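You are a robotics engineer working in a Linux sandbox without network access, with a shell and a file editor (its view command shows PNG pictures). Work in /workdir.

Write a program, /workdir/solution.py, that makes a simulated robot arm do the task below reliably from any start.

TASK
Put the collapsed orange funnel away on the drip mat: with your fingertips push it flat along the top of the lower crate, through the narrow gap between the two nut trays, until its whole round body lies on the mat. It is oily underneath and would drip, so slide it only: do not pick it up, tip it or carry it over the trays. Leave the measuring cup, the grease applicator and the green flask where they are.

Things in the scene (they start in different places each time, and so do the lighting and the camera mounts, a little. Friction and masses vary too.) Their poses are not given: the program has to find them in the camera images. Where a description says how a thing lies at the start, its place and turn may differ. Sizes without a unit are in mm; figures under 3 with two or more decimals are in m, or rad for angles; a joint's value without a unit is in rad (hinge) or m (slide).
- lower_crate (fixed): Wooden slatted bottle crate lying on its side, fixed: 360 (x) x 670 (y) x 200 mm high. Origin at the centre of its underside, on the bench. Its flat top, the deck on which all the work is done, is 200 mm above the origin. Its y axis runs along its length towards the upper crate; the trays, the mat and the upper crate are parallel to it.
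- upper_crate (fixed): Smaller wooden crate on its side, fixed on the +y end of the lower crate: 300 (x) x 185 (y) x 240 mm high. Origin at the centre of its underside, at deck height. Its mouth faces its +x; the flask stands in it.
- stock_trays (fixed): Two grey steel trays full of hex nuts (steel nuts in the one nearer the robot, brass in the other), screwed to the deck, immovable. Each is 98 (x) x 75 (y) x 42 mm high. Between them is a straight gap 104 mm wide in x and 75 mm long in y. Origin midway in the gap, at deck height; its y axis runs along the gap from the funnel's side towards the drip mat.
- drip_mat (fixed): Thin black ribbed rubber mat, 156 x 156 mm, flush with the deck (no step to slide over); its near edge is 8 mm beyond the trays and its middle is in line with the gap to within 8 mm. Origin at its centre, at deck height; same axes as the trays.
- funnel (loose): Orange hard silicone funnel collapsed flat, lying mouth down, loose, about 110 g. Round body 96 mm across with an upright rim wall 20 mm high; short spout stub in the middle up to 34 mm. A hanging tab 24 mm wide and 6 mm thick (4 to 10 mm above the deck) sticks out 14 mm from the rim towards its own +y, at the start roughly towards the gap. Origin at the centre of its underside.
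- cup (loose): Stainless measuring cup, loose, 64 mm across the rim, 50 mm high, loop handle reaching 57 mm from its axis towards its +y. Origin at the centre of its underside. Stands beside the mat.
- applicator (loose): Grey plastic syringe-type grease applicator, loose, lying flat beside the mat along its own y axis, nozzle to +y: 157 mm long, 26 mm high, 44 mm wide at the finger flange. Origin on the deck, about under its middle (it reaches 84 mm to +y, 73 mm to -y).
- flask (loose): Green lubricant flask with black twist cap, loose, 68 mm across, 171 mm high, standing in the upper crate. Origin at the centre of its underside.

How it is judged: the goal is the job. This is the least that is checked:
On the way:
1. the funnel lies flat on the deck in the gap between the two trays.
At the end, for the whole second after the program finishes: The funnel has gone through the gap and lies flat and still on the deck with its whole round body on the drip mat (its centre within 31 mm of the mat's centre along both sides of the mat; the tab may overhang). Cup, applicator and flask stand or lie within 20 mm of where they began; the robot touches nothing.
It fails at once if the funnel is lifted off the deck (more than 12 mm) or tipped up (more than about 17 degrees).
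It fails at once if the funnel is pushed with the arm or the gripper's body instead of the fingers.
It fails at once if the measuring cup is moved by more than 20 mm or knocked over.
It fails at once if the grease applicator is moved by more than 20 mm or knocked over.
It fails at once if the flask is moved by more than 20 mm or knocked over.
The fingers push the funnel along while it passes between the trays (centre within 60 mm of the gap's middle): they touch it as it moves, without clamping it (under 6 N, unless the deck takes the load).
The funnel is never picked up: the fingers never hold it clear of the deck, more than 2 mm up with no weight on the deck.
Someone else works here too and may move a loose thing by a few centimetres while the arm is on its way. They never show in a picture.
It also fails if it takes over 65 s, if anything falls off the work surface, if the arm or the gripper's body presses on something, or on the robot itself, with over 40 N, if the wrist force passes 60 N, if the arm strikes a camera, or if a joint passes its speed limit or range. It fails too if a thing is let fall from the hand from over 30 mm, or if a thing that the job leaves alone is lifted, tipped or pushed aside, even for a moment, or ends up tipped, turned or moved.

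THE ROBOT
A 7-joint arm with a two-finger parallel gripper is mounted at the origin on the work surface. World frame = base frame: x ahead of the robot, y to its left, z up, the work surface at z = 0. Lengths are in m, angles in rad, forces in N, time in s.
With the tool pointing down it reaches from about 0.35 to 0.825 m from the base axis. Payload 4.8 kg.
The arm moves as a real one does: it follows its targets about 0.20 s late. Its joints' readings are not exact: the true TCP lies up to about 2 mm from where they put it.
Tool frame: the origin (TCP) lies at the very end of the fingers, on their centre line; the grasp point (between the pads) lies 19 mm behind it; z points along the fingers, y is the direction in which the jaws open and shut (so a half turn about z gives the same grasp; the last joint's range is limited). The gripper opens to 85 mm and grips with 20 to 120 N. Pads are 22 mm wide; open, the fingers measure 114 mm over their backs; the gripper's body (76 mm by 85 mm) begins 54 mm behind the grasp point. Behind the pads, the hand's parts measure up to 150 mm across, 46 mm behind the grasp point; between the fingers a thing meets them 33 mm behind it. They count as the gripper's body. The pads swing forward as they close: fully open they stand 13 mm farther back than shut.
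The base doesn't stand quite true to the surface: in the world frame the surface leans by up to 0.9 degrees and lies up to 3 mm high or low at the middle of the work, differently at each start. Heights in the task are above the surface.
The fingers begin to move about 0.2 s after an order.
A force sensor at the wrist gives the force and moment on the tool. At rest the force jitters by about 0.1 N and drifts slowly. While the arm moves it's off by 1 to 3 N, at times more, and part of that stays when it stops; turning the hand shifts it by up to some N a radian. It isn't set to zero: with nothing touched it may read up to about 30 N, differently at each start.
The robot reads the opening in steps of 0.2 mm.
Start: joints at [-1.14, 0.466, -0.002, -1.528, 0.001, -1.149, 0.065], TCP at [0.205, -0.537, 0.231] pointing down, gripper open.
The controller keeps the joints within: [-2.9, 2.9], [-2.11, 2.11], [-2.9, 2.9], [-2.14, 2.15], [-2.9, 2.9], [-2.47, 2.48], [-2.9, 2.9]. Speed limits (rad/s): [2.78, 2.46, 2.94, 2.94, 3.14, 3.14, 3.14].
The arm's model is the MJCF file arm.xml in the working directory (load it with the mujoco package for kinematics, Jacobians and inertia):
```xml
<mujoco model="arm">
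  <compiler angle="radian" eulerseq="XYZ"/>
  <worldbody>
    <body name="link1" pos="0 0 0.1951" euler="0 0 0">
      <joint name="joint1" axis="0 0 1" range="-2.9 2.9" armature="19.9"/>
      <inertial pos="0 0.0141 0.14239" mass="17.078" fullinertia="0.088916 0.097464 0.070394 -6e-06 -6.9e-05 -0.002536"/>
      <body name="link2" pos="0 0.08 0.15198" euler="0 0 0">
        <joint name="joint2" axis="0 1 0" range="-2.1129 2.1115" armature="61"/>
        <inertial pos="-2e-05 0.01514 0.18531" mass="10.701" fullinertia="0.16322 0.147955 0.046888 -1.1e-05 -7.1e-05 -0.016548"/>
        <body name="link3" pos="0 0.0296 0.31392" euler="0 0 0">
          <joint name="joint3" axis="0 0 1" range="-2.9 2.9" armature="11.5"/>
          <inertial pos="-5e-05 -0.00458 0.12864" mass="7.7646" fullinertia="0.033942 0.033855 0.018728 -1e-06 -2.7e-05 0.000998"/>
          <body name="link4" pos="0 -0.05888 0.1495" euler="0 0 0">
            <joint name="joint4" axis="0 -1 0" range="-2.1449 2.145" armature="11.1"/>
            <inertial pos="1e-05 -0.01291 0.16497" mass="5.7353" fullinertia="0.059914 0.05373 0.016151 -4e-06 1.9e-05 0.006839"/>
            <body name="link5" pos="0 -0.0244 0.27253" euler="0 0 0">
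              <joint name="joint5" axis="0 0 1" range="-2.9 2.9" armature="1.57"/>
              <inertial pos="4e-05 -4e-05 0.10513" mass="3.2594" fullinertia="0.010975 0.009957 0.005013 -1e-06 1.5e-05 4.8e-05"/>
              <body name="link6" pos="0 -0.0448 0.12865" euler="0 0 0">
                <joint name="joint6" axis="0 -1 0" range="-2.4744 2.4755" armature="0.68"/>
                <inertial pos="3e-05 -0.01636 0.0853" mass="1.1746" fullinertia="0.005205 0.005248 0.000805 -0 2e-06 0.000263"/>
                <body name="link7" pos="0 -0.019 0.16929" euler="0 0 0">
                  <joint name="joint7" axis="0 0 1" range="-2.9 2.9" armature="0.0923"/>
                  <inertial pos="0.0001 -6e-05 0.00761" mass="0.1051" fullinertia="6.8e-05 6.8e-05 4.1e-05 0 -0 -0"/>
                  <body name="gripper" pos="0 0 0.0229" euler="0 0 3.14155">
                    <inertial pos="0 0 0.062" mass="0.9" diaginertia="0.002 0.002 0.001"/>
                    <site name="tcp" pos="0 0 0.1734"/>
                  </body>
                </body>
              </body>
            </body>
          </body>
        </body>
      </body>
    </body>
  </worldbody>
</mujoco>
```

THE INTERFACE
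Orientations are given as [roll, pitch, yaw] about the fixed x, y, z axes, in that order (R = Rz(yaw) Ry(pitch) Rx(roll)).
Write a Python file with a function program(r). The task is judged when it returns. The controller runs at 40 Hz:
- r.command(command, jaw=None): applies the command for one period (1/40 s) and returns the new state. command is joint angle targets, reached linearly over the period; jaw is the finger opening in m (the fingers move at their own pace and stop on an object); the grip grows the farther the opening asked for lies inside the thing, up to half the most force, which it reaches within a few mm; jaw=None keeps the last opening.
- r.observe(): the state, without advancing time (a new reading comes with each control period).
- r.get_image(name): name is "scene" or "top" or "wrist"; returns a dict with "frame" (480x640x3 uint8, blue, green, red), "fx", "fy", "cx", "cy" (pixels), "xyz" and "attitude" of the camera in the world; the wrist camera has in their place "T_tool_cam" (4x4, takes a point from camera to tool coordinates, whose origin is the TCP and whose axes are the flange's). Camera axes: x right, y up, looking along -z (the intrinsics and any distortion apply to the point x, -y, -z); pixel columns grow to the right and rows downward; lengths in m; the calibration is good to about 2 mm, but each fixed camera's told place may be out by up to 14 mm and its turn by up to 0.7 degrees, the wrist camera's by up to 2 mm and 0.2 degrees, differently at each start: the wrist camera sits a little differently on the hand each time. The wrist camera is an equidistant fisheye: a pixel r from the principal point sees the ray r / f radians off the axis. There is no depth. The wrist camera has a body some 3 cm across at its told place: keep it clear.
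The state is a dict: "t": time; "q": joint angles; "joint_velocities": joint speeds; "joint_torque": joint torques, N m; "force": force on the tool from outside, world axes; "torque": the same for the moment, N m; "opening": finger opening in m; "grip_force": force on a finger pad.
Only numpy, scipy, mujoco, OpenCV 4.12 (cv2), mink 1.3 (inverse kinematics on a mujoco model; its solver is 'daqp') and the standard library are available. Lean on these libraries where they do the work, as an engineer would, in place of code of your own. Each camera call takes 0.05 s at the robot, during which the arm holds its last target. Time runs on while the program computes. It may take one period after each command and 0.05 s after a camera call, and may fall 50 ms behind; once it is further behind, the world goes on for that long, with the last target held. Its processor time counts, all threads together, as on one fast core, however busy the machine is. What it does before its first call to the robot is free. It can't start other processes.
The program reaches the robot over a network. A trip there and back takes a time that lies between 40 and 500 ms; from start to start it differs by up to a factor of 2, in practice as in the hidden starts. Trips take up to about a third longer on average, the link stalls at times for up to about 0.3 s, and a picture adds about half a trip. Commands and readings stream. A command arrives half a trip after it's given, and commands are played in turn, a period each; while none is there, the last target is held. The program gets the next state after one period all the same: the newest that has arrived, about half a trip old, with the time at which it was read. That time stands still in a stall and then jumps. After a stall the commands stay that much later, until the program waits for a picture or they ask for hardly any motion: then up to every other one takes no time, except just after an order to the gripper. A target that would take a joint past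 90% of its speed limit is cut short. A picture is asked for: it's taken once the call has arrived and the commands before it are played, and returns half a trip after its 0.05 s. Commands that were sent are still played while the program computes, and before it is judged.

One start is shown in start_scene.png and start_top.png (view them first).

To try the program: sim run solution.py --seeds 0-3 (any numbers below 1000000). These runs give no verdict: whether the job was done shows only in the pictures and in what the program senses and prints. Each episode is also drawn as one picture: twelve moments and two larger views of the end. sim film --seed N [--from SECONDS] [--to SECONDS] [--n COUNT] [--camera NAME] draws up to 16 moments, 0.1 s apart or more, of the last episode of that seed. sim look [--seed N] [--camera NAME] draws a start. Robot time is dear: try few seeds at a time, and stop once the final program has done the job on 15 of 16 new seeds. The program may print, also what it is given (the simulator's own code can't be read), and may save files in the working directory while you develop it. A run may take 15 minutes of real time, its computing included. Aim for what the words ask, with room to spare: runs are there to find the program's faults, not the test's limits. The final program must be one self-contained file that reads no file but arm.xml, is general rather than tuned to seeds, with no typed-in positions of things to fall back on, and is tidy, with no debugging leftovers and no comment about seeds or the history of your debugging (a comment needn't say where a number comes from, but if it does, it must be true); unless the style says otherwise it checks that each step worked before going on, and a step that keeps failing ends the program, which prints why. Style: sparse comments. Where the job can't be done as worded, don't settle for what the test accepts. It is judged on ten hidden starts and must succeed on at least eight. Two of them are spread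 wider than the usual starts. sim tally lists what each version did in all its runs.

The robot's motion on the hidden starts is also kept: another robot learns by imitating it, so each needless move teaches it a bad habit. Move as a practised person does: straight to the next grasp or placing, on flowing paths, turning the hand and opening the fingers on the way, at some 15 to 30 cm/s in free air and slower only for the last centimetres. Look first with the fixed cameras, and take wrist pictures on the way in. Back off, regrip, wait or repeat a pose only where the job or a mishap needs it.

View /workdir/start_scene.png

View /workdir/start_top.png

```bash
cd /workdir; ls -la; sim --help; sim run --help; sim look --help; sim film --help; nproc; python -V
```

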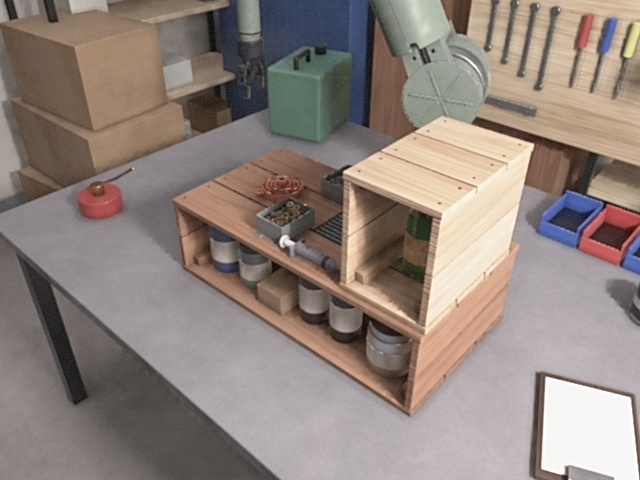

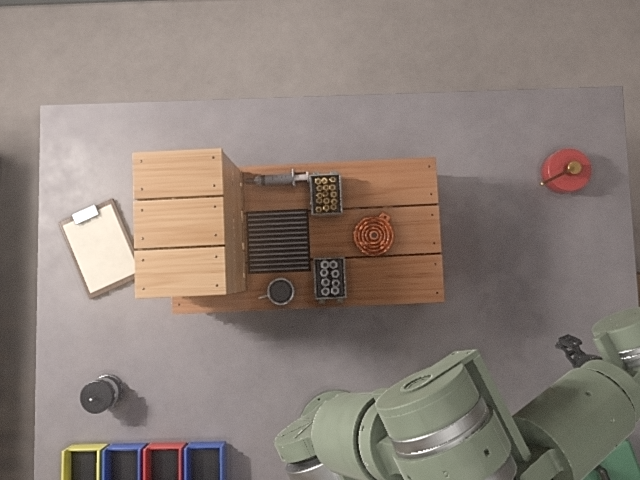

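```text
total 856
drwxr-xr-x  3 agent agent   4096 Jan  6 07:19 .
drwxr-xr-x 23 root  root    4096 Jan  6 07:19 ..
-rw-r--r--  1 agent agent   2423 Jan  1  1970 arm.xml
drwxr-xr-x  2 agent agent   4096 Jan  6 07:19 pics
-rw-r--r--  1 agent agent 450786 Jan  1  1970 start_scene.png
-rw-r--r--  1 agent agent 403062 Jan  1  1970 start_top.png
usage: sim [-h] {run,look,film,tally} ...

positional arguments:
  {run,look,film,tally}

options:
  -h, --help            show this help message and exit
usage: sim run [-h] [--seeds SEEDS] [--film] program

positional arguments:
  program

options:
  -h, --help     show this help message and exit
  --seeds SEEDS
  --film
usage: sim look [-h] [--seed SEED] [--camera CAMERA]

options:
  -h, --help       show this help message and exit
  --seed SEED
  --camera CAMERA
usage: sim film [-h] [--seed SEED] [--from START] [--to STOP] [--n N]
                [--camera CAMERA]

options:
  -h, --help       show this help message and exit
  --seed SEED
  --from START
  --to STOP
  --n N
  --camera CAMERA
4
Python 3.13.15
```

```bash
cd /workdir; mkdir -p dev; cat > dev/grab.py <<'E'
import pickle, numpy as np, time, os
def program(r):
    s=r.observe(); print(s)
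    d={n:r.get_image(n) for n in ("top","scene","wrist")}
    for n in d: print(n,{k:v for k,v in d[n].items() if k!='frame'})
    k=len([f for f in os.listdir('/workdir/dev') if f.startswith('start')])
    pickle.dump(d,open('/workdir/dev/start%d_%d.pkl'%(k,os.getpid()),'wb'))
    print(r.observe()['t'], dir(r))
E
sim run dev/grab.py --seeds 0-3; ls dev pics
```

```text
seed 0: ran (1.77 s)
  peaks (forces smoothed over 0.04 s; joint_speed as a share of its limit): {'wrist_N': 0.05, 'joint_speed': 0.0}
  printed:
    {'t': 0.0, 'q': array([-1.13959720e+00,  4.66212606e-01, -1.52292956e-03, -1.52819162e+00,
            8.61187234e-04, -1.14870928e+00,  6.46055829e-02]), 'joint_velocities': array([-1.44258705e-03, -5.91882377e-04, -9.13866585e-04,  1.95343442e-05,
            6.54183682e-04,  2.04126380e-03,  3.19483930e-04]), 'joint_torque': array([-3.98595155e-01, -9.58536834e+01, -4.53491245e+00,  3.82122257e+01,
           -1.21566228e+00,  2.77245168e-02,  5.98162754e-03]), 'force': array([  7.18724479,  13.84822927, -23.19797415]), 'torque': array([ 0.44870776, -0.01972586,  0.12491245]), 'grip_force': 0.0, 'opening': 0.08532}
    top {'fx': 529.254809485021, 'fy': 529.254809485021, 'cx': 322.71765126162165, 'cy': 232.31736705477672, 'xyz': array([ 0.44526332, -0.01090475,  1.50014255]), 'attitude': array([ 0.07743883,  0.00744248, -1.58383787])}
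    scene {'fx': 584.7193407256924, 'fy': 584.7193407256924, 'cx': 315.1847520649908, 'cy': 232.78962357117956, 'xyz': array([1.33239869, 0.7395833 , 0.93356435]), 'attitude': array([ 0.93883981, -0.02079224,  2.31777376])}
    wrist {'fx': 371.64829954431775, 'fy': 371.64829954431775, 'cx': 320.86850305816233, 'cy': 239.3661361787981, 'T_tool_cam': array([[ 4.81718956e-04,  9.46556445e-01,  3.22537849e-01,
             8.39951190e-02],
           [ 9.99998864e-01,  4.67493914e-06, -1.50724482e-03,
            -7.54654848e-03],
           [-1.42820014e-03,  3.22538209e-01, -9.46555368e-01,
            -1.42392936e-01],
           [ 0.00000000e+00,  0.00000000e+00,  0.00000000e+00,
             1.00000000e+00]])}
    0.4417 ['IKError', '__class__', '__delattr__', '__dict__', '__dir__', '__doc__', '__eq__', '__format__', '__ge__', '__getattribute__', '__getstate__', '__gt__', '__hash__', '__init__', '__init_subclass__', '__le__', '__lt__', '__module__', '__ne__', '__new__', '__reduce__', '__reduce_ex__', '__repr__', '__setattr__', '__sizeof__', '__str__', '__subclasshook__', '__weakref__', 'command', 'get_image', 'observe']
seed 1: ran (1.64 s)
  peaks (forces smoothed over 0.04 s; joint_speed as a share of its limit): {'wrist_N': 0.03, 'joint_speed': 0.0}
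  printed:
    {'t': 0.0, 'q': array([-1.13961090e+00,  4.66219884e-01, -1.53451300e-03, -1.52819374e+00,
            8.59863903e-04, -1.14869944e+00,  6.45986010e-02]), 'joint_velocities': array([-0.00114545, -0.00013475,  0.00152267,  0.00109343,  0.0010499 ,
            0.00104864,  0.00058538]), 'joint_torque': array([ 7.74381132e-01, -7.33640157e+01, -4.09376341e+00,  3.81482106e+01,
           -1.16266154e+00,  1.92607523e-02,  5.92194941e-03]), 'force': array([  2.07171925, -13.17743371,  -5.98125066]), 'torque': array([ 0.0361978 , -0.01255756,  0.02003431]), 'grip_force': 0.0, 'opening': 0.08532}
    top {'fx': 529.254809485021, 'fy': 529.254809485021, 'cx': 322.71765126162165, 'cy': 232.31736705477672, 'xyz': array([0.43627036, 0.01645653, 1.51353964]), 'attitude': array([ 0.07403839,  0.0073282 , -1.59075225])}
    scene {'fx': 584.7193407256924, 'fy': 584.7193407256924, 'cx': 315.1847520649908, 'cy': 232.78962357117956, 'xyz': array([1.34924645, 0.72899245, 0.86821673]), 'attitude': array([ 0.96193749, -0.01628405,  2.30069778])}
    wrist {'fx': 371.64829954431775, 'fy': 371.64829954431775, 'cx': 320.86850305816233, 'cy': 239.3661361787981, 'T_tool_cam': array([[ 4.81718956e-04,  9.46556445e-01,  3.22537849e-01,
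             8.39951616e-02],
           [ 9.99998864e-01,  4.67493914e-06, -1.50724482e-03,
            -7.54681733e-03],
           [-1.42820014e-03,  3.22538209e-01, -9.46555368e-01,
            -1.42393127e-01],
           [ 0.00000000e+00,  0.00000000e+00,  0.00000000e+00,
             1.00000000e+00]])}
    0.3167 ['IKError', '__class__', '__delattr__', '__dict__', '__dir__', '__doc__', '__eq__', '__format__', '__ge__', '__getattribute__', '__getstate__', '__gt__', '__hash__', '__init__', '__init_subclass__', '__le__', '__lt__', '__module__', '__ne__', '__new__', '__reduce__', '__reduce_ex__', '__repr__', '__setattr__', '__sizeof__', '__str__', '__subclasshook__', '__weakref__', 'command', 'get_image', 'observe']
seed 2: ran (1.79 s)
  peaks (forces smoothed over 0.04 s; joint_speed as a share of its limit): {'wrist_N': 0.04, 'joint_speed': 0.0}
  printed:
    {'t': 0.0, 'q': array([-1.13958483e+00,  4.66216889e-01, -1.52366849e-03, -1.52819208e+00,
            8.59113291e-04, -1.14869741e+00,  6.46008250e-02]), 'joint_velocities': array([ 0.00086241,  0.00044619,  0.00066612, -0.00118829,  0.00057677,
            0.00048633,  0.00032075]), 'joint_torque': array([-6.87030950e-01, -7.30662501e+01, -4.64572818e+00,  3.82259373e+01,
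           -1.22479305e+00,  3.35586536e-02, -1.05666502e-03]), 'force': array([ -0.53706466,  -5.04155537, -19.90135767]), 'torque': array([ 0.12245877, -0.29345115,  0.06942455]), 'grip_force': 0.0, 'opening': 0.08532}
    top {'fx': 529.254809485021, 'fy': 529.254809485021, 'cx': 322.71765126162165, 'cy': 232.31736705477672, 'xyz': array([0.43188892, 0.01245897, 1.52575346]), 'attitude': array([ 0.08929992, -0.00958241, -1.55753075])}
    scene {'fx': 584.7193407256924, 'fy': 584.7193407256924, 'cx': 315.1847520649908, 'cy': 232.78962357117956, 'xyz': array([1.3464951 , 0.75051051, 0.91210144]), 'attitude': array([0.94245897, 0.00997604, 2.31211743])}
    wrist {'fx': 371.64829954431775, 'fy': 371.64829954431775, 'cx': 320.86850305816233, 'cy': 239.3661361787981, 'T_tool_cam': array([[ 4.81718956e-04,  9.46556445e-01,  3.22537849e-01,
             8.39949626e-02],
           [ 9.99998864e-01,  4.67493914e-06, -1.50724482e-03,
            -7.54942083e-03],
           [-1.42820014e-03,  3.22538209e-01, -9.46555368e-01,
            -1.42392270e-01],
           [ 0.00000000e+00,  0.00000000e+00,  0.00000000e+00,
             1.00000000e+00]])}
    0.4667 ['IKError', '__class__', '__delattr__', '__dict__', '__dir__', '__doc__', '__eq__', '__format__', '__ge__', '__getattribute__', '__getstate__', '__gt__', '__hash__', '__init__', '__init_subclass__', '__le__', '__lt__', '__module__', '__ne__', '__new__', '__reduce__', '__reduce_ex__', '__repr__', '__setattr__', '__sizeof__', '__str__', '__subclasshook__', '__weakref__', 'command', 'get_image', 'observe']
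seed 3: ran (1.66 s)
  peaks (forces smoothed over 0.04 s; joint_speed as a share of its limit): {'wrist_N': 0.03, 'joint_speed': 0.0}
  printed:
    {'t': 0.0, 'q': array([-1.13958289e+00,  4.66222842e-01, -1.52151184e-03, -1.52818826e+00,
            8.68494341e-04, -1.14869996e+00,  6.46018579e-02]), 'joint_velocities': array([ 7.65882526e-05,  8.32147681e-04, -1.53461392e-04, -5.71351675e-04,
            1.07694248e-04, -6.05495791e-04, -7.77132585e-05]), 'joint_torque': array([-1.05914466e+00, -9.68567610e+01, -5.00845058e+00,  2.72249724e+01,
           -1.24465319e+00,  1.87939280e-03,  7.30263022e-03]), 'force': array([ 6.52899625, -0.02949316,  0.60339593]), 'torque': array([-0.00814532, -0.08821838,  0.04712123]), 'grip_force': 0.0, 'opening': 0.08532}
    top {'fx': 529.254809485021, 'fy': 529.254809485021, 'cx': 322.71765126162165, 'cy': 232.31736705477672, 'xyz': array([0.42532503, 0.00546127, 1.52184518]), 'attitude': array([ 0.07220305,  0.006125  , -1.54702899])}
    scene {'fx': 584.7193407256924, 'fy': 584.7193407256924, 'cx': 315.1847520649908, 'cy': 232.78962357117956, 'xyz': array([1.33715683, 0.74238818, 0.91746519]), 'attitude': array([0.93796611, 0.01635789, 2.31471879])}
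    wrist {'fx': 371.64829954431775, 'fy': 371.64829954431775, 'cx': 320.86850305816233, 'cy': 239.3661361787981, 'T_tool_cam': array([[ 4.81718956e-04,  9.46556445e-01,  3.22537849e-01,
             8.39951759e-02],
           [ 9.99998864e-01,  4.67493914e-06, -1.50724482e-03,
            -7.54752324e-03],
           [-1.42820014e-03,  3.22538209e-01, -9.46555368e-01,
            -1.42393197e-01],
           [ 0.00000000e+00,  0.00000000e+00,  0.00000000e+00,
             1.00000000e+00]])}
    0.3333 ['IKError', '__class__', '__delattr__', '__dict__', '__dir__', '__doc__', '__eq__', '__format__', '__ge__', '__getattribute__', '__getstate__', '__gt__', '__hash__', '__init__', '__init_subclass__', '__le__', '__lt__', '__module__', '__ne__', '__new__', '__reduce__', '__reduce_ex__', '__repr__', '__setattr__', '__sizeof__', '__str__', '__subclasshook__', '__weakref__', 'command', 'get_image', 'observe']
4 run
dev:
grab.py
start0_879.pkl
start1_881.pkl
start2_883.pkl
start3_880.pkl

pics:
```

```bash
cd /workdir; cat > dev/show.py <<'E'
import pickle,glob,cv2,numpy as np
fs=sorted(glob.glob('dev/start*.pkl'))
ims=[]
for f in fs:
    d=pickle.load(open(f,'rb'))
    ims.append(cv2.resize(d['top']['frame'][120:340,180:480],None,fx=3,fy=3,interpolation=cv2.INTER_CUBIC))
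cv2.imwrite('dev/a.png',np.vstack([np.hstack(ims[:2]),np.hstack(ims[2:4])]))
cv2.imwrite('dev/b.png',np.hstack([d['wrist']['frame'],d['scene']['frame']]))
E
python dev/show.py; sim tally; ls -R . | head -30
```

View /workdir/dev/a.png

View /workdir/dev/b.png

```text
version 1, dev/grab.py: 4 runs, on seeds 0-3; peak wrist force 0 N, highest fall 0 mm, largest shift of a thing to be left alone 0 mm
The program as it stands hasn't run.
.:
arm.xml
dev
pics
start_scene.png
start_top.png

./dev:
a.png
b.png
grab.py
show.py
start0_879.pkl
start1_881.pkl
start2_883.pkl
start3_880.pkl

./pics:
```

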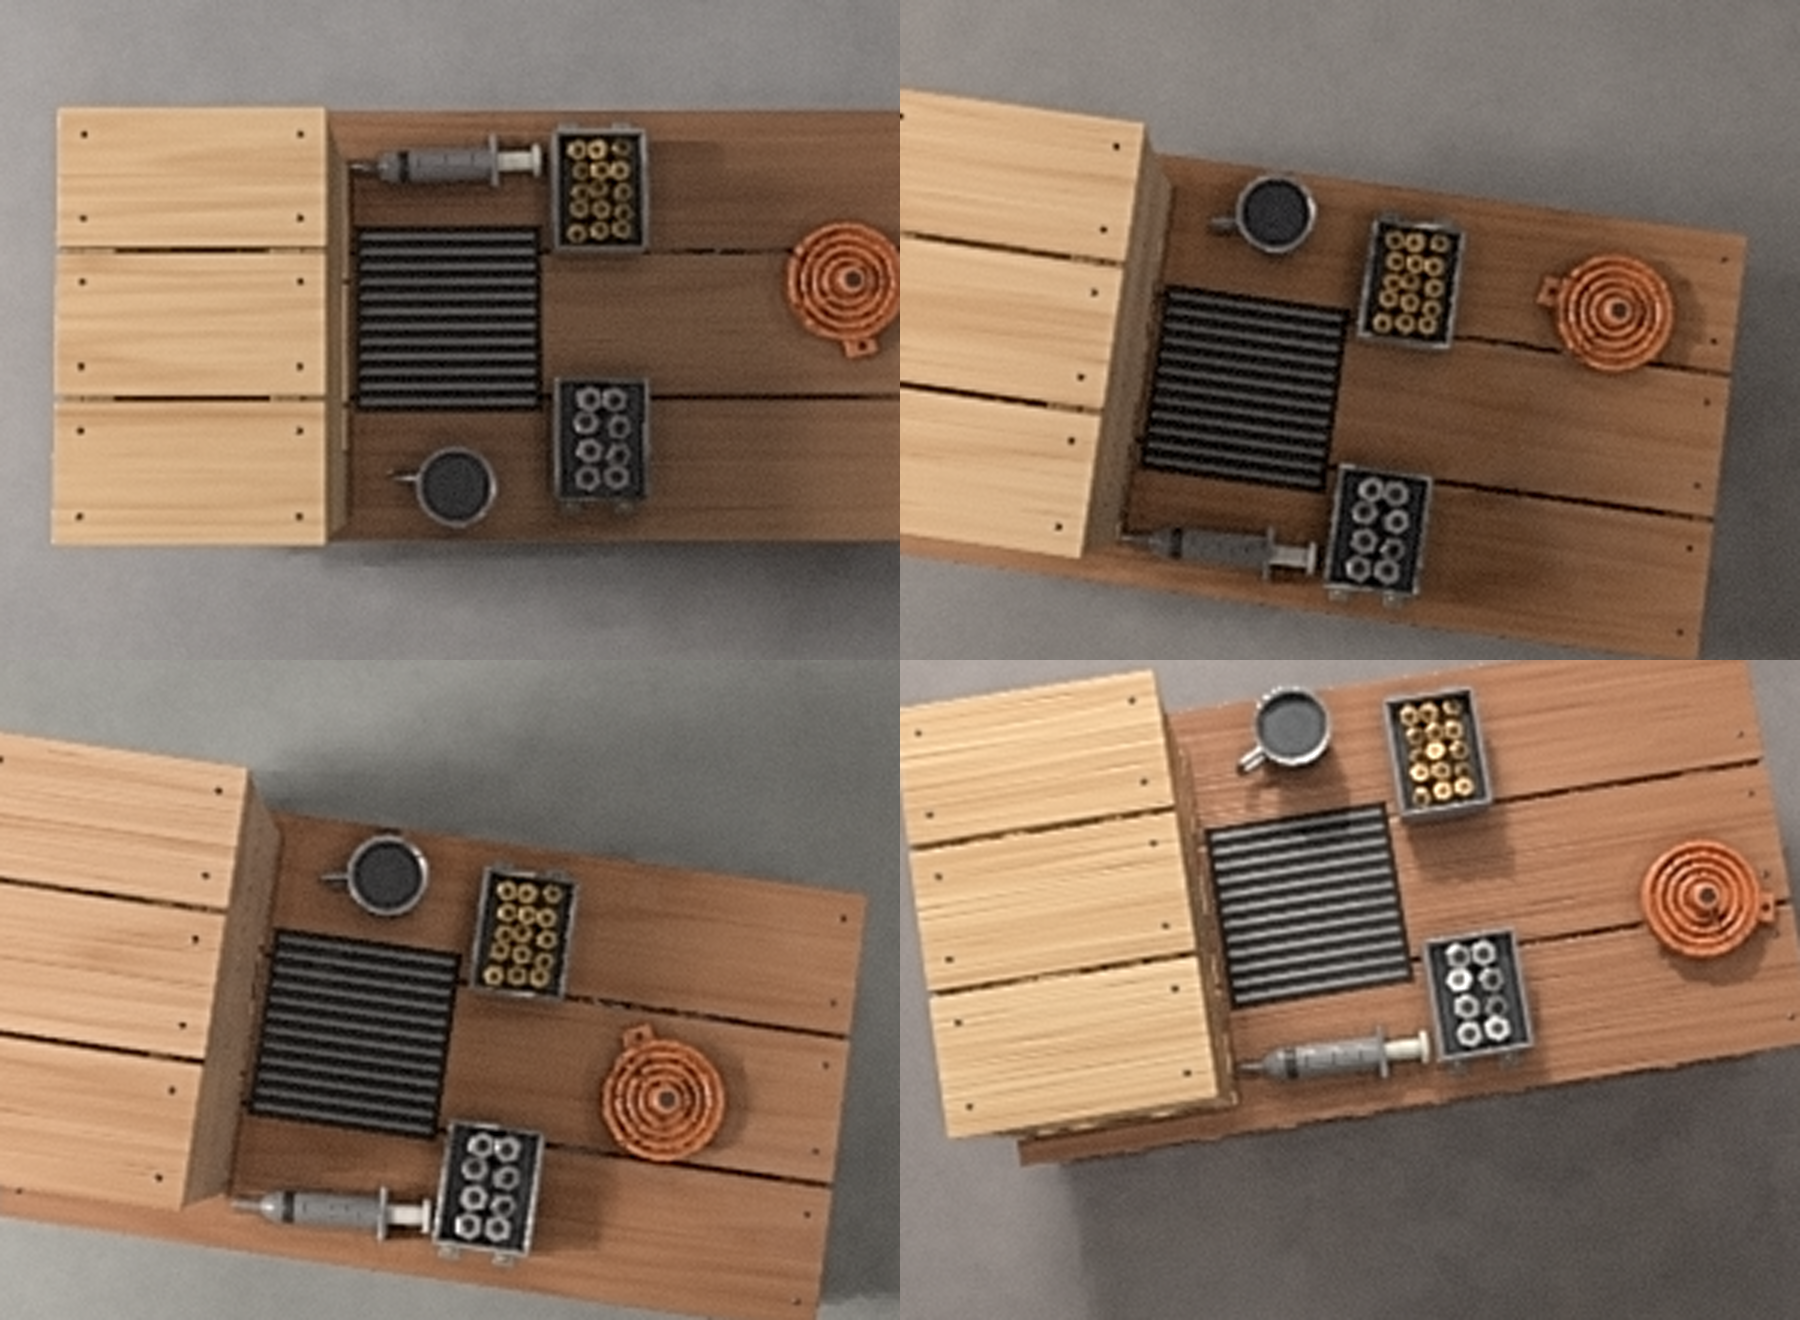

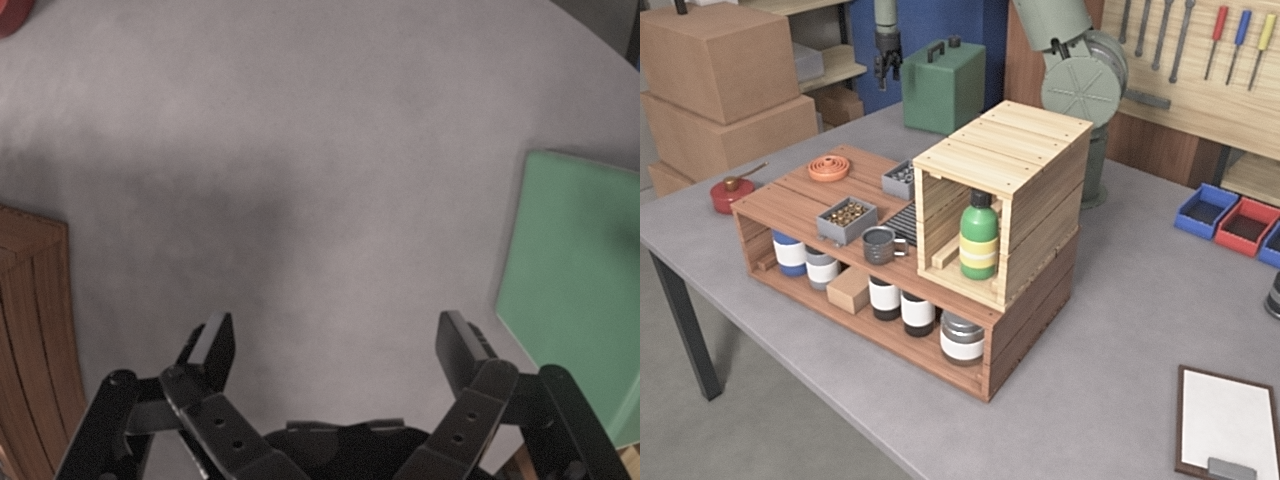

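```bash
cd /workdir; for s in $(seq 4 27); do sim look --seed $s --camera top; done | tail -3; ls pics . | head -50
```

```text
picture: /workdir/pics/look_22.png
picture: /workdir/pics/look_23.png
picture: /workdir/pics/look_24.png
.:
arm.xml
dev
pics
start_scene.png
start_top.png

pics:
look_1.png
look_10.png
look_11.png
look_12.png
look_13.png
look_14.png
look_15.png
look_16.png
look_17.png
look_18.png
look_19.png
look_2.png
look_20.png
look_21.png
look_22.png
look_23.png
look_24.png
look_3.png
look_4.png
look_5.png
look_6.png
look_7.png
look_8.png
look_9.png
```

```bash
cd /workdir; python -c "
import cv2,numpy as np
ims=[]
for i in range(1,25):
    a=cv2.imread('pics/look_%d.png'%i)
    if i==1: print(a.shape)
    a=cv2.resize(a[125:345,190:490],None,fx=1.5,fy=1.5,interpolation=cv2.INTER_CUBIC); cv2.putText(a,str(i+3),(5,20),0,.7,(0,255,255),2); ims.append(a)
cv2.imwrite('dev/a.png',np.vstack([np.hstack(ims[i:i+4]) for i in range(0,24,4)]))
"
```

View /workdir/dev/a.png

```text
(480, 640, 3)
```

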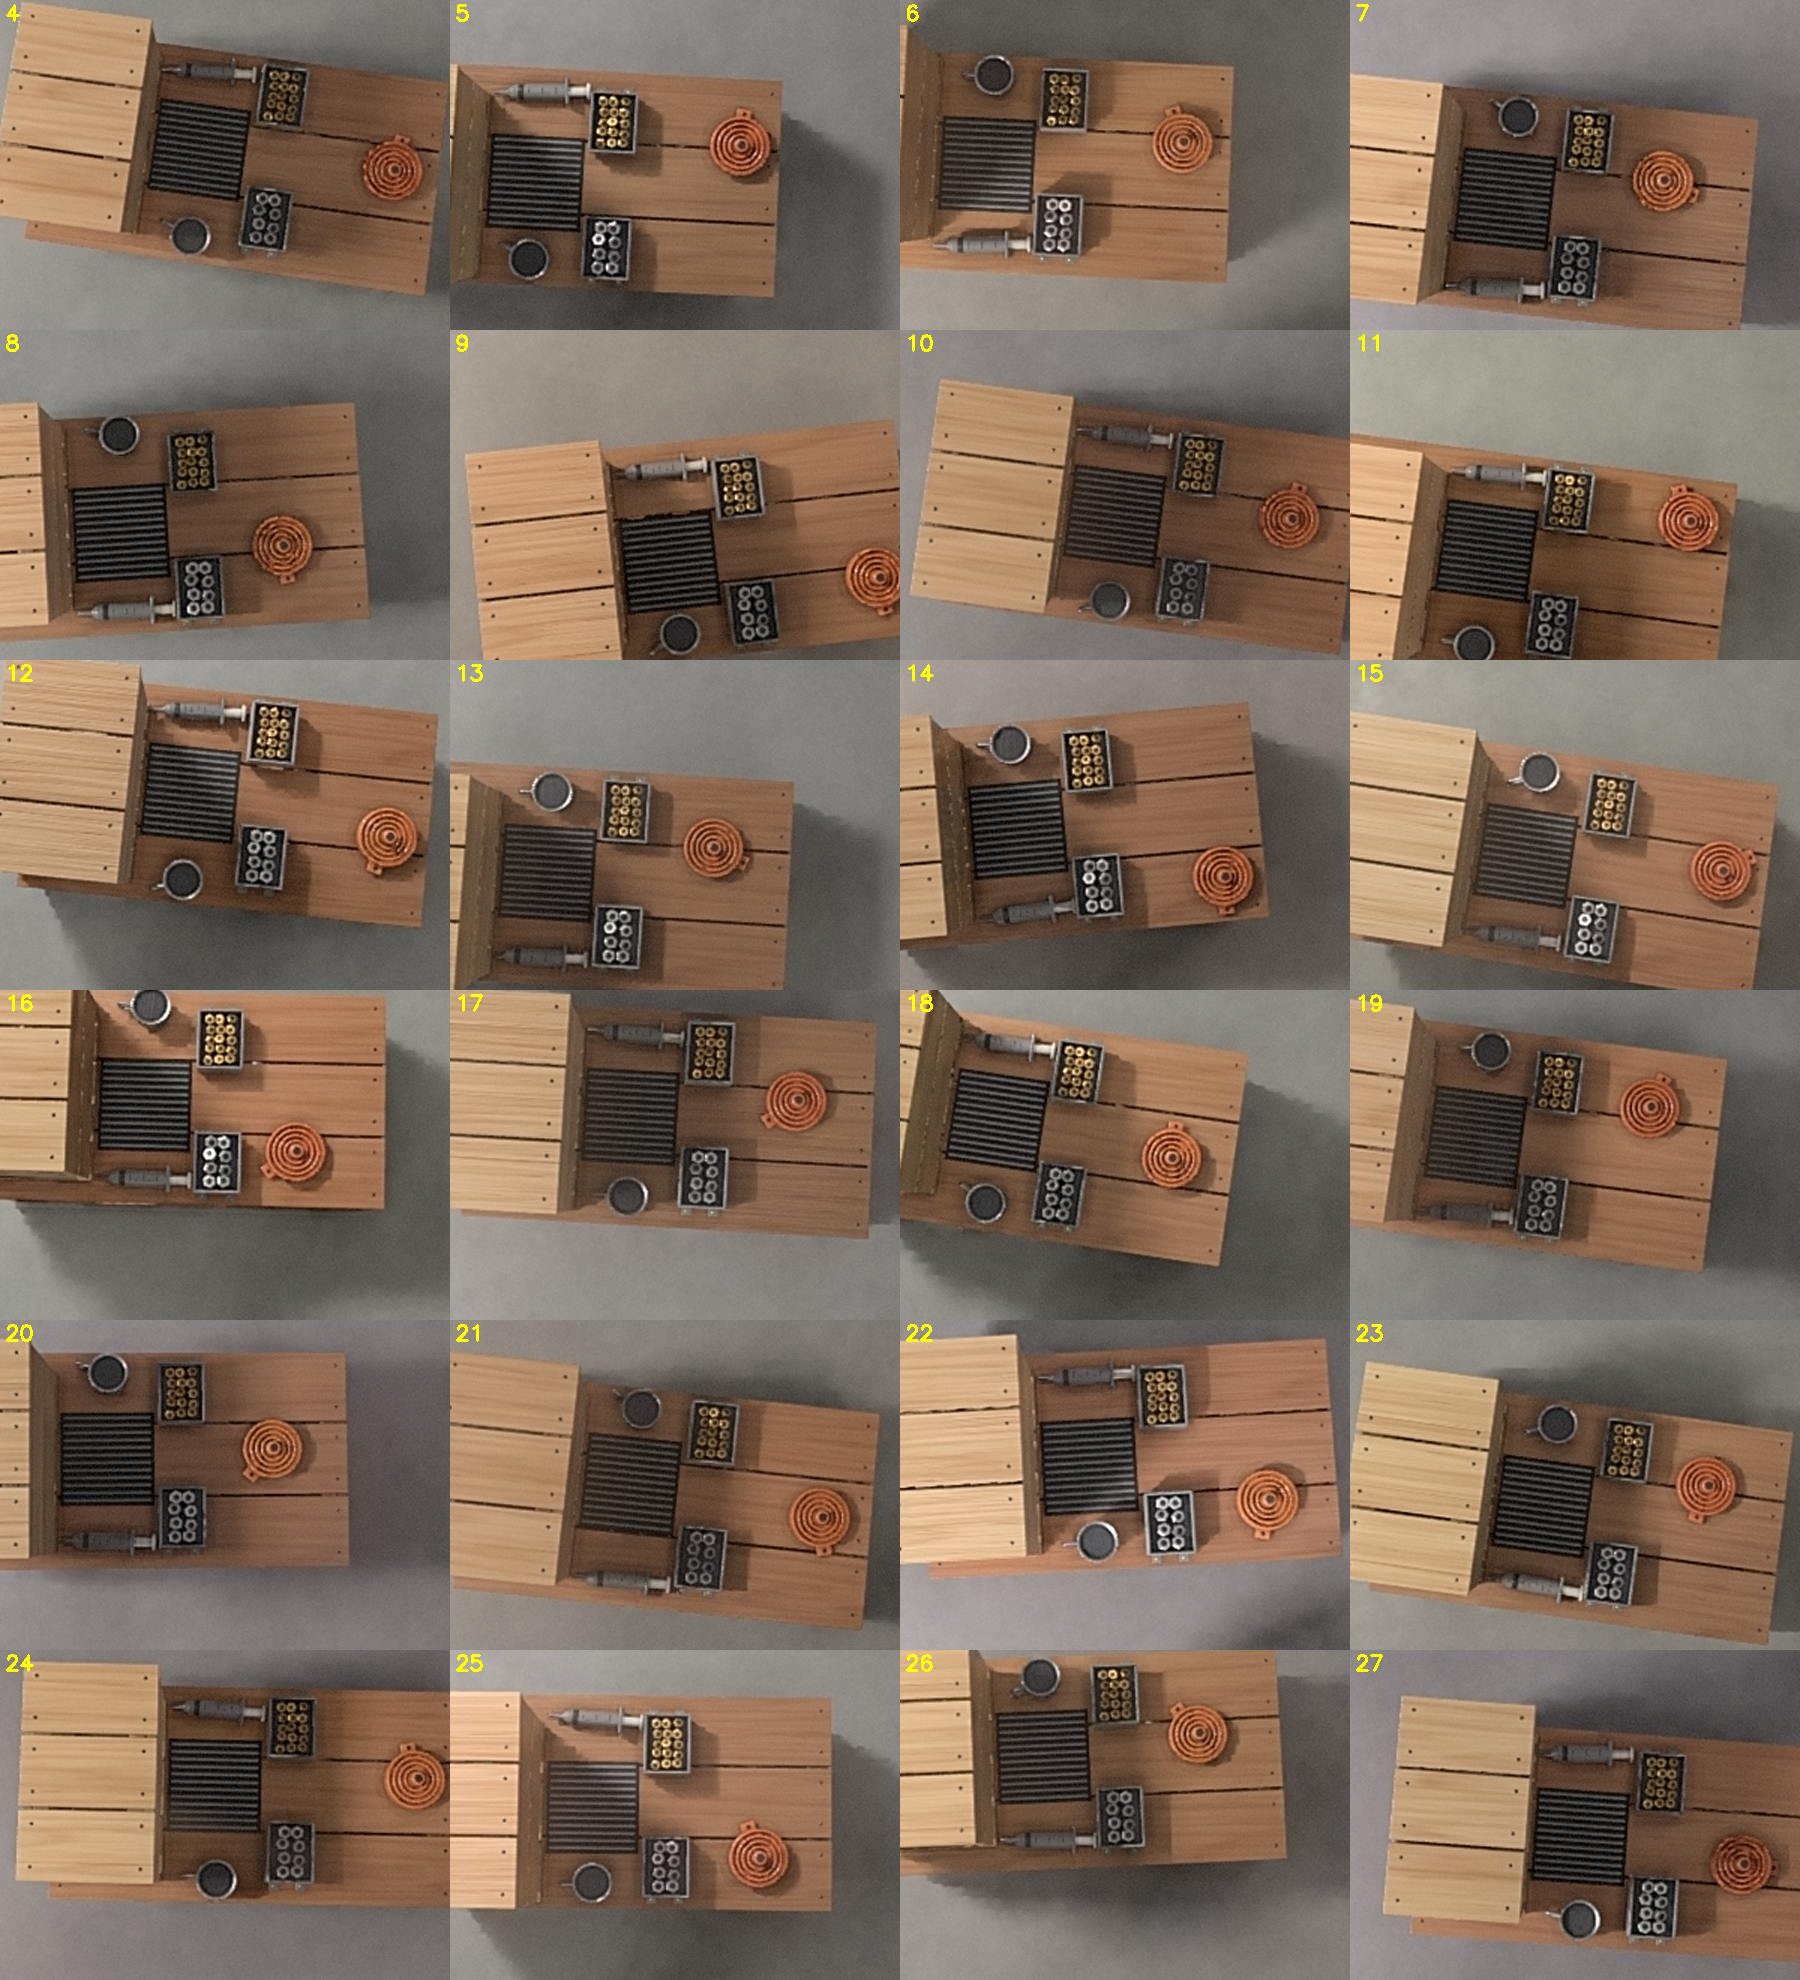

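```bash
cd /workdir; cat > dev/kin.py <<'E'
import numpy as np, mujoco, mink, time
m=mujoco.MjModel.from_xml_path('arm.xml')
q0=np.array([-1.14, 0.466, -0.002, -1.528, 0.001, -1.149, 0.065])
c=mink.Configuration(m); c.update(q0)
print(c.get_transform_frame_to_world('tcp','site').as_matrix().round(3))
task=mink.FrameTask('tcp','site',1.,.3); post=mink.PostureTask(m,cost=[0,0,.02,0,.02,0,0]); post.set_target(q0)
for p in ([.55,-.2,.205],[.42,-.2,.205],[.72,-.25,.205],[.55,.12,.205]):
  for yaw in (-50,0,90,180,230):
    c.update(q0); y=np.radians(yaw)
    t=time.time()
    for a in np.linspace(0,1,60):
        yy=a*y+(1-a)*np.arctan2(*mink.Configuration(m,q0).get_transform_frame_to_world('tcp','site').as_matrix()[1::-1,0]) if a==0 else a*y+(1-a)*y0
        if a==0:y0=yy
        T=np.eye(4);T[:3,:3]=[[np.cos(yy),np.sin(yy),0],[np.sin(yy),-np.cos(yy),0],[0,0,-1]];T[:3,3]=a*np.array(p)+(1-a)*np.array([.205,-.537,.231])
        task.set_target(mink.SE3.from_matrix(T))
        for _ in range(2): c.integrate_inplace(mink.solve_ik(c,[task,post],1.,'daqp',1e-6,limits=[]),1.)
    print(p,yaw,c.q.round(2),round(time.time()-t,3))
E
python dev/kin.py
```

```text
[[ 0.356 -0.935 -0.001  0.205]
 [-0.935 -0.356  0.001 -0.537]
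 [-0.001  0.    -1.     0.231]
 [ 0.     0.     0.     1.   ]]
[0.55, -0.2, 0.205] -50 [-0.28  0.51 -0.   -1.53  0.   -1.1   0.59] 0.009
[0.55, -0.2, 0.205] 0 [-0.28  0.51 -0.   -1.53  0.   -1.1  -0.29] 0.008
[0.55, -0.2, 0.205] 90 [-0.28  0.51 -0.   -1.53  0.   -1.1  -1.86] 0.008
[0.55, -0.2, 0.205] 180 [-0.28  0.51 -0.   -1.53  0.   -1.1  -3.43] 0.008
[0.55, -0.2, 0.205] 230 [-0.28  0.51 -0.   -1.53  0.   -1.1  -4.3 ] 0.007
[0.42, -0.2, 0.205] -50 [-0.36  0.28 -0.   -1.87  0.   -0.99  0.51] 0.008
[0.42, -0.2, 0.205] 0 [-0.36  0.28 -0.   -1.87  0.   -0.99 -0.36] 0.008
[0.42, -0.2, 0.205] 90 [-0.36  0.28 -0.   -1.87  0.   -0.99 -1.94] 0.008
[0.42, -0.2, 0.205] 180 [-0.36  0.28 -0.   -1.87  0.   -0.99 -3.51] 0.008
[0.42, -0.2, 0.205] 230 [-0.36  0.28 -0.   -1.87  0.   -0.99 -4.38] 0.008
[0.72, -0.25, 0.205] -50 [-0.28  0.91 -0.   -0.82  0.   -1.42  0.59] 0.008
[0.72, -0.25, 0.205] 0 [-0.28  0.91 -0.   -0.82  0.   -1.42 -0.29] 0.008
[0.72, -0.25, 0.205] 90 [-0.28  0.91 -0.   -0.82  0.   -1.42 -1.86] 0.008
[0.72, -0.25, 0.205] 180 [-0.28  0.91 -0.   -0.82  0.   -1.42 -3.43] 0.008
[0.72, -0.25, 0.205] 230 [-0.28  0.91 -0.   -0.82  0.   -1.42 -4.3 ] 0.008
[0.55, 0.12, 0.205] -50 [ 0.28  0.47 -0.   -1.6   0.   -1.08  1.15] 0.008
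[0.55, 0.12, 0.205] 0 [ 0.28  0.47 -0.   -1.6   0.   -1.08  0.28] 0.008
[0.55, 0.12, 0.205] 90 [ 0.28  0.47 -0.   -1.6   0.   -1.08 -1.29] 0.008
[0.55, 0.12, 0.205] 180 [ 0.28  0.47 -0.   -1.6   0.   -1.08 -2.86] 0.008
[0.55, 0.12, 0.205] 230 [ 0.28  0.47 -0.   -1.6   0.   -1.08 -3.73] 0.008
```

```bash
cd /workdir; python -c "
import cv2,numpy as np
ims=[]
for i in (1,2,6,7,8,11,17,20,22,24):
    a=cv2.imread('pics/look_%d.png'%i)[125:345,210:510].astype(np.float32)+8
    B,G,R=cv2.split(a)
    f1=np.log(R/G)*300; f2=np.log(R/B)*180; 
    f3=(R-G)*2
    ims.append(np.hstack([np.clip(f,0,255).astype(np.uint8) for f in (f1,f2,f3)]))
cv2.imwrite('dev/a.png',np.vstack([np.hstack(ims[i:i+2]) for i in range(0,10,2)]))
"
```

View /workdir/dev/a.png

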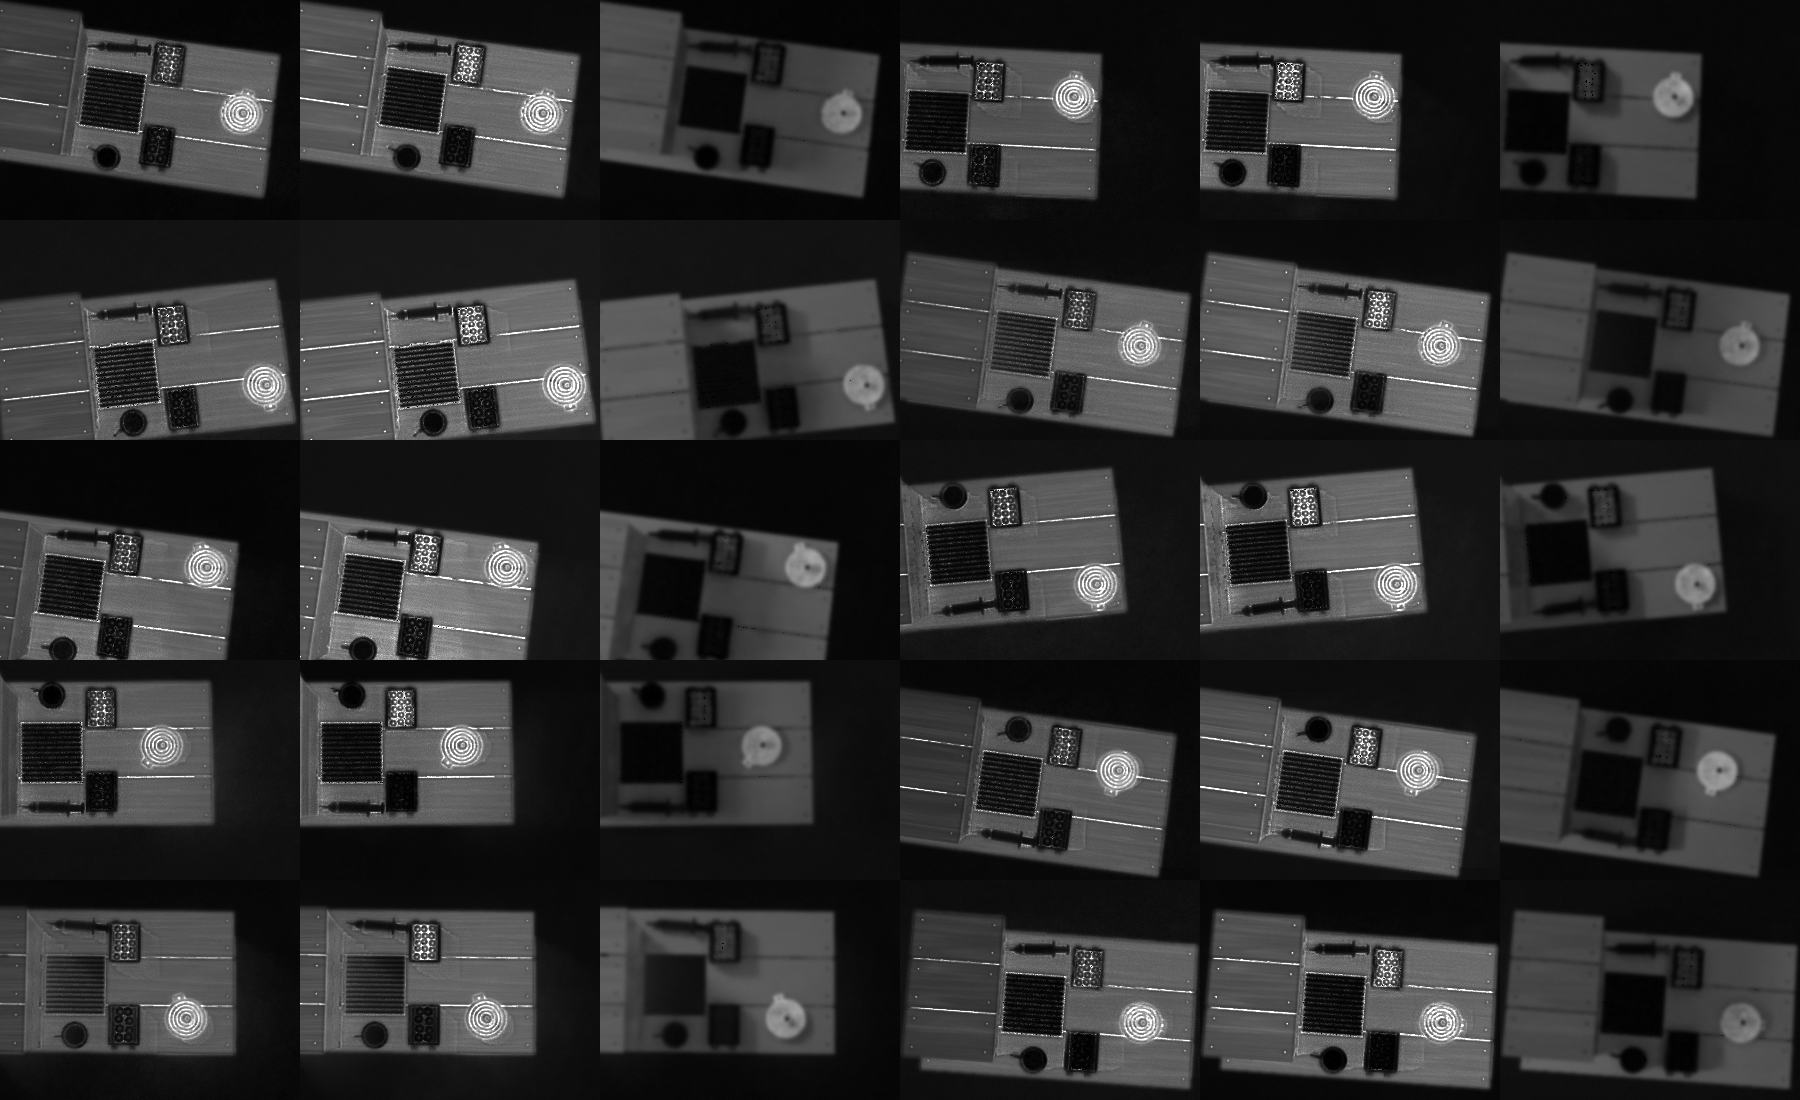

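```bash
cd /workdir; cat > dev/base.py <<'E'
import cv2, mink, mujoco, numpy as np
from scipy.spatial.transform import Rotation
cv2.setNumThreads(1)
DT=1/40; DECK=.2; RIM=.048
class View:
    def __init__(self, image, tool=None):
        self.fisheye = tool is not None
        if self.fisheye:
            pose = tool @ image["T_tool_cam"]
            self.rot, self.pos = pose[:3, :3], pose[:3, 3]
        else:
            self.rot = Rotation.from_euler("xyz", image["attitude"]).as_matrix()
            self.pos = np.asarray(image["xyz"])
        self.focal = complex(image["fx"], image["fy"]); self.centre = complex(image["cx"], image["cy"])
        bgr = image["frame"].astype(np.float32)
        self.red = bgr[..., 2] - bgr[..., 1]
        self.bgr=bgr
    def pixels(self, xy, z):
        p = (np.stack(np.broadcast_arrays(xy.real, xy.imag, z), -1) - self.pos) @ self.rot
        x, y, d = p[..., 0], -p[..., 1], -p[..., 2]
        r = np.hypot(x, y) + 1e-9
        k = np.arctan2(r, d) / r if self.fisheye else 1 / d
        return x * k * self.focal.real + self.centre.real, y * k * self.focal.imag + self.centre.imag
    def sample(self, img, xy, z):
        u, v = self.pixels(xy, z)
        return cv2.remap(img, u.astype(np.float32), v.astype(np.float32), cv2.INTER_LINEAR)
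def grid(hx,hy,step):
    nx,ny=round(hx/step),round(hy/step)
    return step*(np.arange(-nx,nx+1)[None]+1j*np.arange(-ny,ny+1)[:,None])
def survey(v):
    g=.55+grid(.42,.5,.005); red=v.sample(v.red,g,DECK+.02)
    t=grid(.23,.23,.005); best=(-1,)
    for a in np.radians(np.arange(60,121,3)):
        p=t*np.exp(-1j*a); x,y=p.real,abs(p.imag)
        mask=((x>-.22)&(x<.19)&(y<.15))
        dark=((abs(x)<.0375)&(y>.052))|((x>.0455)&(y<.078))
        T=np.where(dark,-1/(dark&mask).sum(),1/(~dark&mask).sum())*mask
        s=cv2.matchTemplate(np.minimum(red,30),T.astype(np.float32),cv2.TM_CCORR)
        _,m,_,(i,j)=cv2.minMaxLoc(s)
        if m>best[0]: best=(m,g[j+46,i+46],a)
    m,o,a=best; ax=np.exp(1j*a)
    g=o+ax*(-.16+grid(.18,.23,.002)); red=v.sample(v.red,g,DECK+.02)
    t=abs(grid(.06,.06,.002)); T=(t<RIM)/(t<RIM).sum()-((t>RIM)&(t<.06))/((t>RIM)&(t<.06)).sum()
    s=cv2.matchTemplate(red,T.astype(np.float32),cv2.TM_CCORR); _,m2,_,(i,j)=cv2.minMaxLoc(s)
    c=g[j+30,i+30]
    an=np.radians(np.arange(360)); pr=v.sample(v.red,c+np.linspace(.053,.06,4)[:,None]*np.exp(1j*an),DECK+.01).mean(0)
    from scipy.ndimage import gaussian_filter1d as gf
    return o,ax,c,np.exp(1j*an[np.argmax(gf(pr,6,mode='wrap'))]),m,m2
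class Arm:
    def __init__(s,r):
        s.r=r; s.m=mujoco.MjModel.from_xml_path('/workdir/arm.xml'); s.st=r.observe()
        s.c=mink.Configuration(s.m,s.st['q']); s.fk=mink.Configuration(s.m)
        s.task=mink.FrameTask('tcp','site',1.,.3); s.post=mink.PostureTask(s.m,cost=[0,0,.02,0,.02,0,0]); s.post.set_target(np.zeros(7))
        T=s.tool(); s.p=np.r_[T[:3,3],np.arctan2(T[1,0],T[0,0])]; s.log=[]
    def tool(s):
        s.fk.update(s.st['q']); return s.fk.get_transform_frame_to_world('tcp','site').as_matrix()
    def step(s,p,jaw=None):
        yy=p[3];T=np.eye(4);T[:3,:3]=[[np.cos(yy),np.sin(yy),0],[np.sin(yy),-np.cos(yy),0],[0,0,-1]];T[:3,3]=p[:3]
        s.task.set_target(mink.SE3.from_matrix(T))
        for _ in range(2): s.c.integrate_inplace(mink.solve_ik(s.c,[s.task,s.post],1.,'daqp',1e-6,limits=[]),1.)
        s.st=s.r.command(s.c.q.copy(),jaw); s.p=np.array(p); T=s.tool()
        s.log.append(np.r_[s.st['t'],p,T[:3,3],np.arctan2(T[1,0],T[0,0]),s.st['force'],s.st['opening']])
    def move(s,p,T,jaw=None,arc=0):
        a=s.p.copy(); n=int(T/DT)
        for u in np.arange(1,n+1)/n:
            k=u*u*(3-2*u); s.step(a+(np.array(p)-a)*k+[0,0,arc*np.sin(np.pi*k),0],jaw)
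    def hold(s,T):
        for _ in range(int(T/DT)): s.step(s.p)
    def look(s):
        im=s.r.get_image('wrist'); s.st=s.r.observe(); return im,s.tool()
E
cat > dev/t1.py <<'E'
import glob,pickle,time
exec(open('dev/base.py').read())
ref=pickle.load(open(sorted(glob.glob('dev/start*'))[0],'rb'))['top']
ims=[]
for i in range(1,25):
    im=dict(ref,frame=cv2.imread('pics/look_%d.png'%i)); v=View(im); t=time.time()
    o,ax,c,tab,m,m2=survey(v); print(i+3,np.round([o,(c-o)/ax],3),np.degrees(np.angle([ax,tab/ax])).round(),round(m),round(m2),round(time.time()-t,3))
E
python dev/t1.py
cat > dev/e1.py <<'E'
import pickle,os
exec(open('/workdir/dev/base.py').read())
def program(r):
    a=Arm(r); top=r.get_image('top'); o,ax,c,tab,m,m2=survey(View(top))
    print(o,ax,c,np.degrees(np.angle(tab/ax)),(c-o)/ax)
    pics=[]
    h=-tab; yaw=np.angle(h/ax)+np.angle(ax)
    back=yaw>2.4 or yaw<-3
    if back: yaw-=np.pi
    p=c-.062*h
    a.move([p.real,p.imag,.33,yaw],2.6,.048,.03); a.hold(.5); pics.append(a.look())
    a.move([p.real,p.imag,.26,yaw],.8); a.hold(.5); pics.append(a.look())
    p=c-.07*ax
    a.move([p.real,p.imag,.26,np.angle(ax)],1.5); a.hold(.5); pics.append(a.look())
    p=o-.09*ax
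    a.move([p.real,p.imag,.26,np.angle(ax)],1.); a.hold(.5); pics.append(a.look())
    p=o+.0*ax
    a.move([p.real,p.imag,.27,np.angle(ax)],1.); a.hold(.5); pics.append(a.look())
    # touch the deck beside the funnel
    p=c+ax*1j*.11*(-np.sign(((c-o)/ax).imag))
    a.move([p.real,p.imag,.26,np.angle(ax)],1.); a.move([p.real,p.imag,.212,np.angle(ax)],.8); a.hold(.5)
    f0=a.st['force'][2]; n=len(a.log)
    while a.st['force'][2]-f0<6 and a.p[2]>.185: a.step(a.p-[0,0,.0001,0])
    a.hold(.4)
    print(np.array(a.log)[-36::2][:,[0,3,7,11]].round(4))
    a.move(a.p+[0,0,.05,0],.6)
    pickle.dump(dict(top=top,pics=pics,log=np.array(a.log),sv=(o,ax,c,tab)),open('/workdir/dev/e1_%d.pkl'%int(o.real*1e4),'wb'))
E
sim run dev/e1.py --seeds 4,8
```

```text
4 [ 0.53 -0.105j -0.198-0.002j] [ 84. -97.] 21 22 0.045
5 [ 0.48 +0.08j  -0.214-0.068j] [ 90. -93.] 21 24 0.032
6 [ 0.515+0.08j  -0.2  -0.038j] [ 90. -69.] 18 15 0.031
7 [ 0.45 -0.035j -0.134-0.05j ] [ 87. 158.] 20 23 0.031
8 [ 0.46+0.02j -0.14+0.04j] [96. 91.] 21 20 0.03
9 [ 0.425-0.145j -0.204+0.07j ] [99. 93.] 19 22 0.031
10 [ 0.465-0.135j -0.16 -0.034j] [ 84. -98.] 18 19 0.031
11 [ 0.405-0.005j -0.2  -0.092j] [ 84. -66.] 21 23 0.032
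12 [ 0.56 -0.09j  -0.204+0.048j] [87. 69.] 21 19 0.03
13 [ 0.43 +0.055j -0.144-0.048j] [ 90. 157.] 18 17 0.031
14 [ 0.515+0.03j  -0.208+0.102j] [96. 88.] 20 23 0.032
15 [ 0.445-0.07j  -0.194-0.032j] [  81. -144.] 17 22 0.031
16 [ 0.595-0.015j -0.128+0.072j] [90. 35.] 22 21 0.029
17 [ 0.575-0.075j -0.15 -0.034j] [90. 36.] 17 23 0.029
18 [ 0.55 +0.065j -0.172+0.012j] [ 81. -86.] 20 23 0.029
19 [ 0.53 +0.015j -0.156-0.082j] [  84. -104.] 19 18 0.029
20 [ 0.56 +0.045j -0.148-0.01j ] [93. 49.] 21 21 0.029
21 [ 0.5  -0.075j -0.192+0.014j] [ 84. 103.] 18 18 0.029
22 [ 0.555-0.09j  -0.164+0.076j] [96. 73.] 21 18 0.029
23 [ 0.47-0.095j -0.14-0.062j] [84. 79.] 20 26 0.029
24 [ 0.56 -0.135j -0.202-0.02j ] [ 90. -77.] 20 20 0.029
25 [ 0.525-0.01j  -0.154+0.076j] [ 90. -70.] 16 23 0.029
26 [ 0.615-0.01j -0.136-0.03j] [ 93. -53.] 19 20 0.027
27 [ 0.47 -0.16j  -0.142+0.022j] [87. 82.] 22 17 0.028
seed 4: ran (17.45 s)
  peaks (forces smoothed over 0.04 s; joint_speed as a share of its limit): {'wrist_N': 19.87, 'joint_speed': 0.57}
  printed:
    (0.545-0.1j) (0.10452846326765346+0.9945218953682733j) (0.52451242119954-0.2949262914921816j) -99.99999999999999 (-0.19599999999999998-4.140529150243904e-17j)
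    [[14.5833  0.2034  0.2044 -4.5108]
     [14.6333  0.2032  0.2042 -4.3823]
     [14.675   0.203   0.204  -4.6067]
     [14.7333  0.2028  0.2038 -4.7364]
     [14.7833  0.2026  0.2036 -4.6866]
     [14.8333  0.2024  0.2034 -4.4825]
     [14.875   0.2022  0.2032 -4.8195]
     [14.9333  0.202   0.203  -4.6914]
     [14.9833  0.2018  0.2028 -4.7438]
     [15.025   0.2016  0.2027 -0.8776]
     [15.0833  0.2015  0.2026  8.7422]
     [15.1333  0.2015  0.2026 10.861 ]
     [15.1833  0.2015  0.2026 11.8082]
     [15.2333  0.2015  0.2026 12.572 ]
     [15.2833  0.2015  0.2026 13.0685]
     [15.3333  0.2015  0.2026 13.2109]
     [15.3833  0.2015  0.2026 13.7051]
     [15.425   0.2015  0.2026 13.737 ]]
seed 8: ran (19.12 s)
  peaks (forces smoothed over 0.04 s; joint_speed as a share of its limit): {'wrist_N': 18.78, 'joint_speed': 0.49}
  printed:
    (0.48500000000000004-0.005j) (-0.10452846326765355+0.9945218953682733j) (0.4558750214612675-0.14883231773533503j) 92.0 (-0.13999999999999999+0.044j)
    [[16.1917  0.1978  0.1991 11.4726]
     [16.2333  0.1976  0.199  11.7938]
     [16.2833  0.1974  0.1988 11.7425]
     [16.3333  0.1972  0.1986 11.8362]
     [16.375   0.197   0.1984 11.9118]
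     [16.4333  0.1968  0.1982 11.6125]
     [16.4833  0.1966  0.198  11.7681]
     [16.525   0.1964  0.1978 11.7729]
     [16.5833  0.1962  0.1976 11.8415]
     [16.6333  0.196   0.1974 16.3762]
     [16.675   0.1959  0.1973 22.9877]
     [16.7417  0.1959  0.1973 24.9159]
     [16.7833  0.1959  0.1973 25.7916]
     [16.8333  0.1959  0.1973 26.4864]
     [16.8833  0.1959  0.1973 27.2047]
     [16.9417  0.1959  0.1973 27.7522]
     [16.9833  0.1959  0.1973 28.2221]
     [17.0333  0.1959  0.1973 28.4427]]
seed 4 drawn, picture: /workdir/pics/film_6_4.png
seed 8 drawn, picture: /workdir/pics/film_6_8.png
2 run
```

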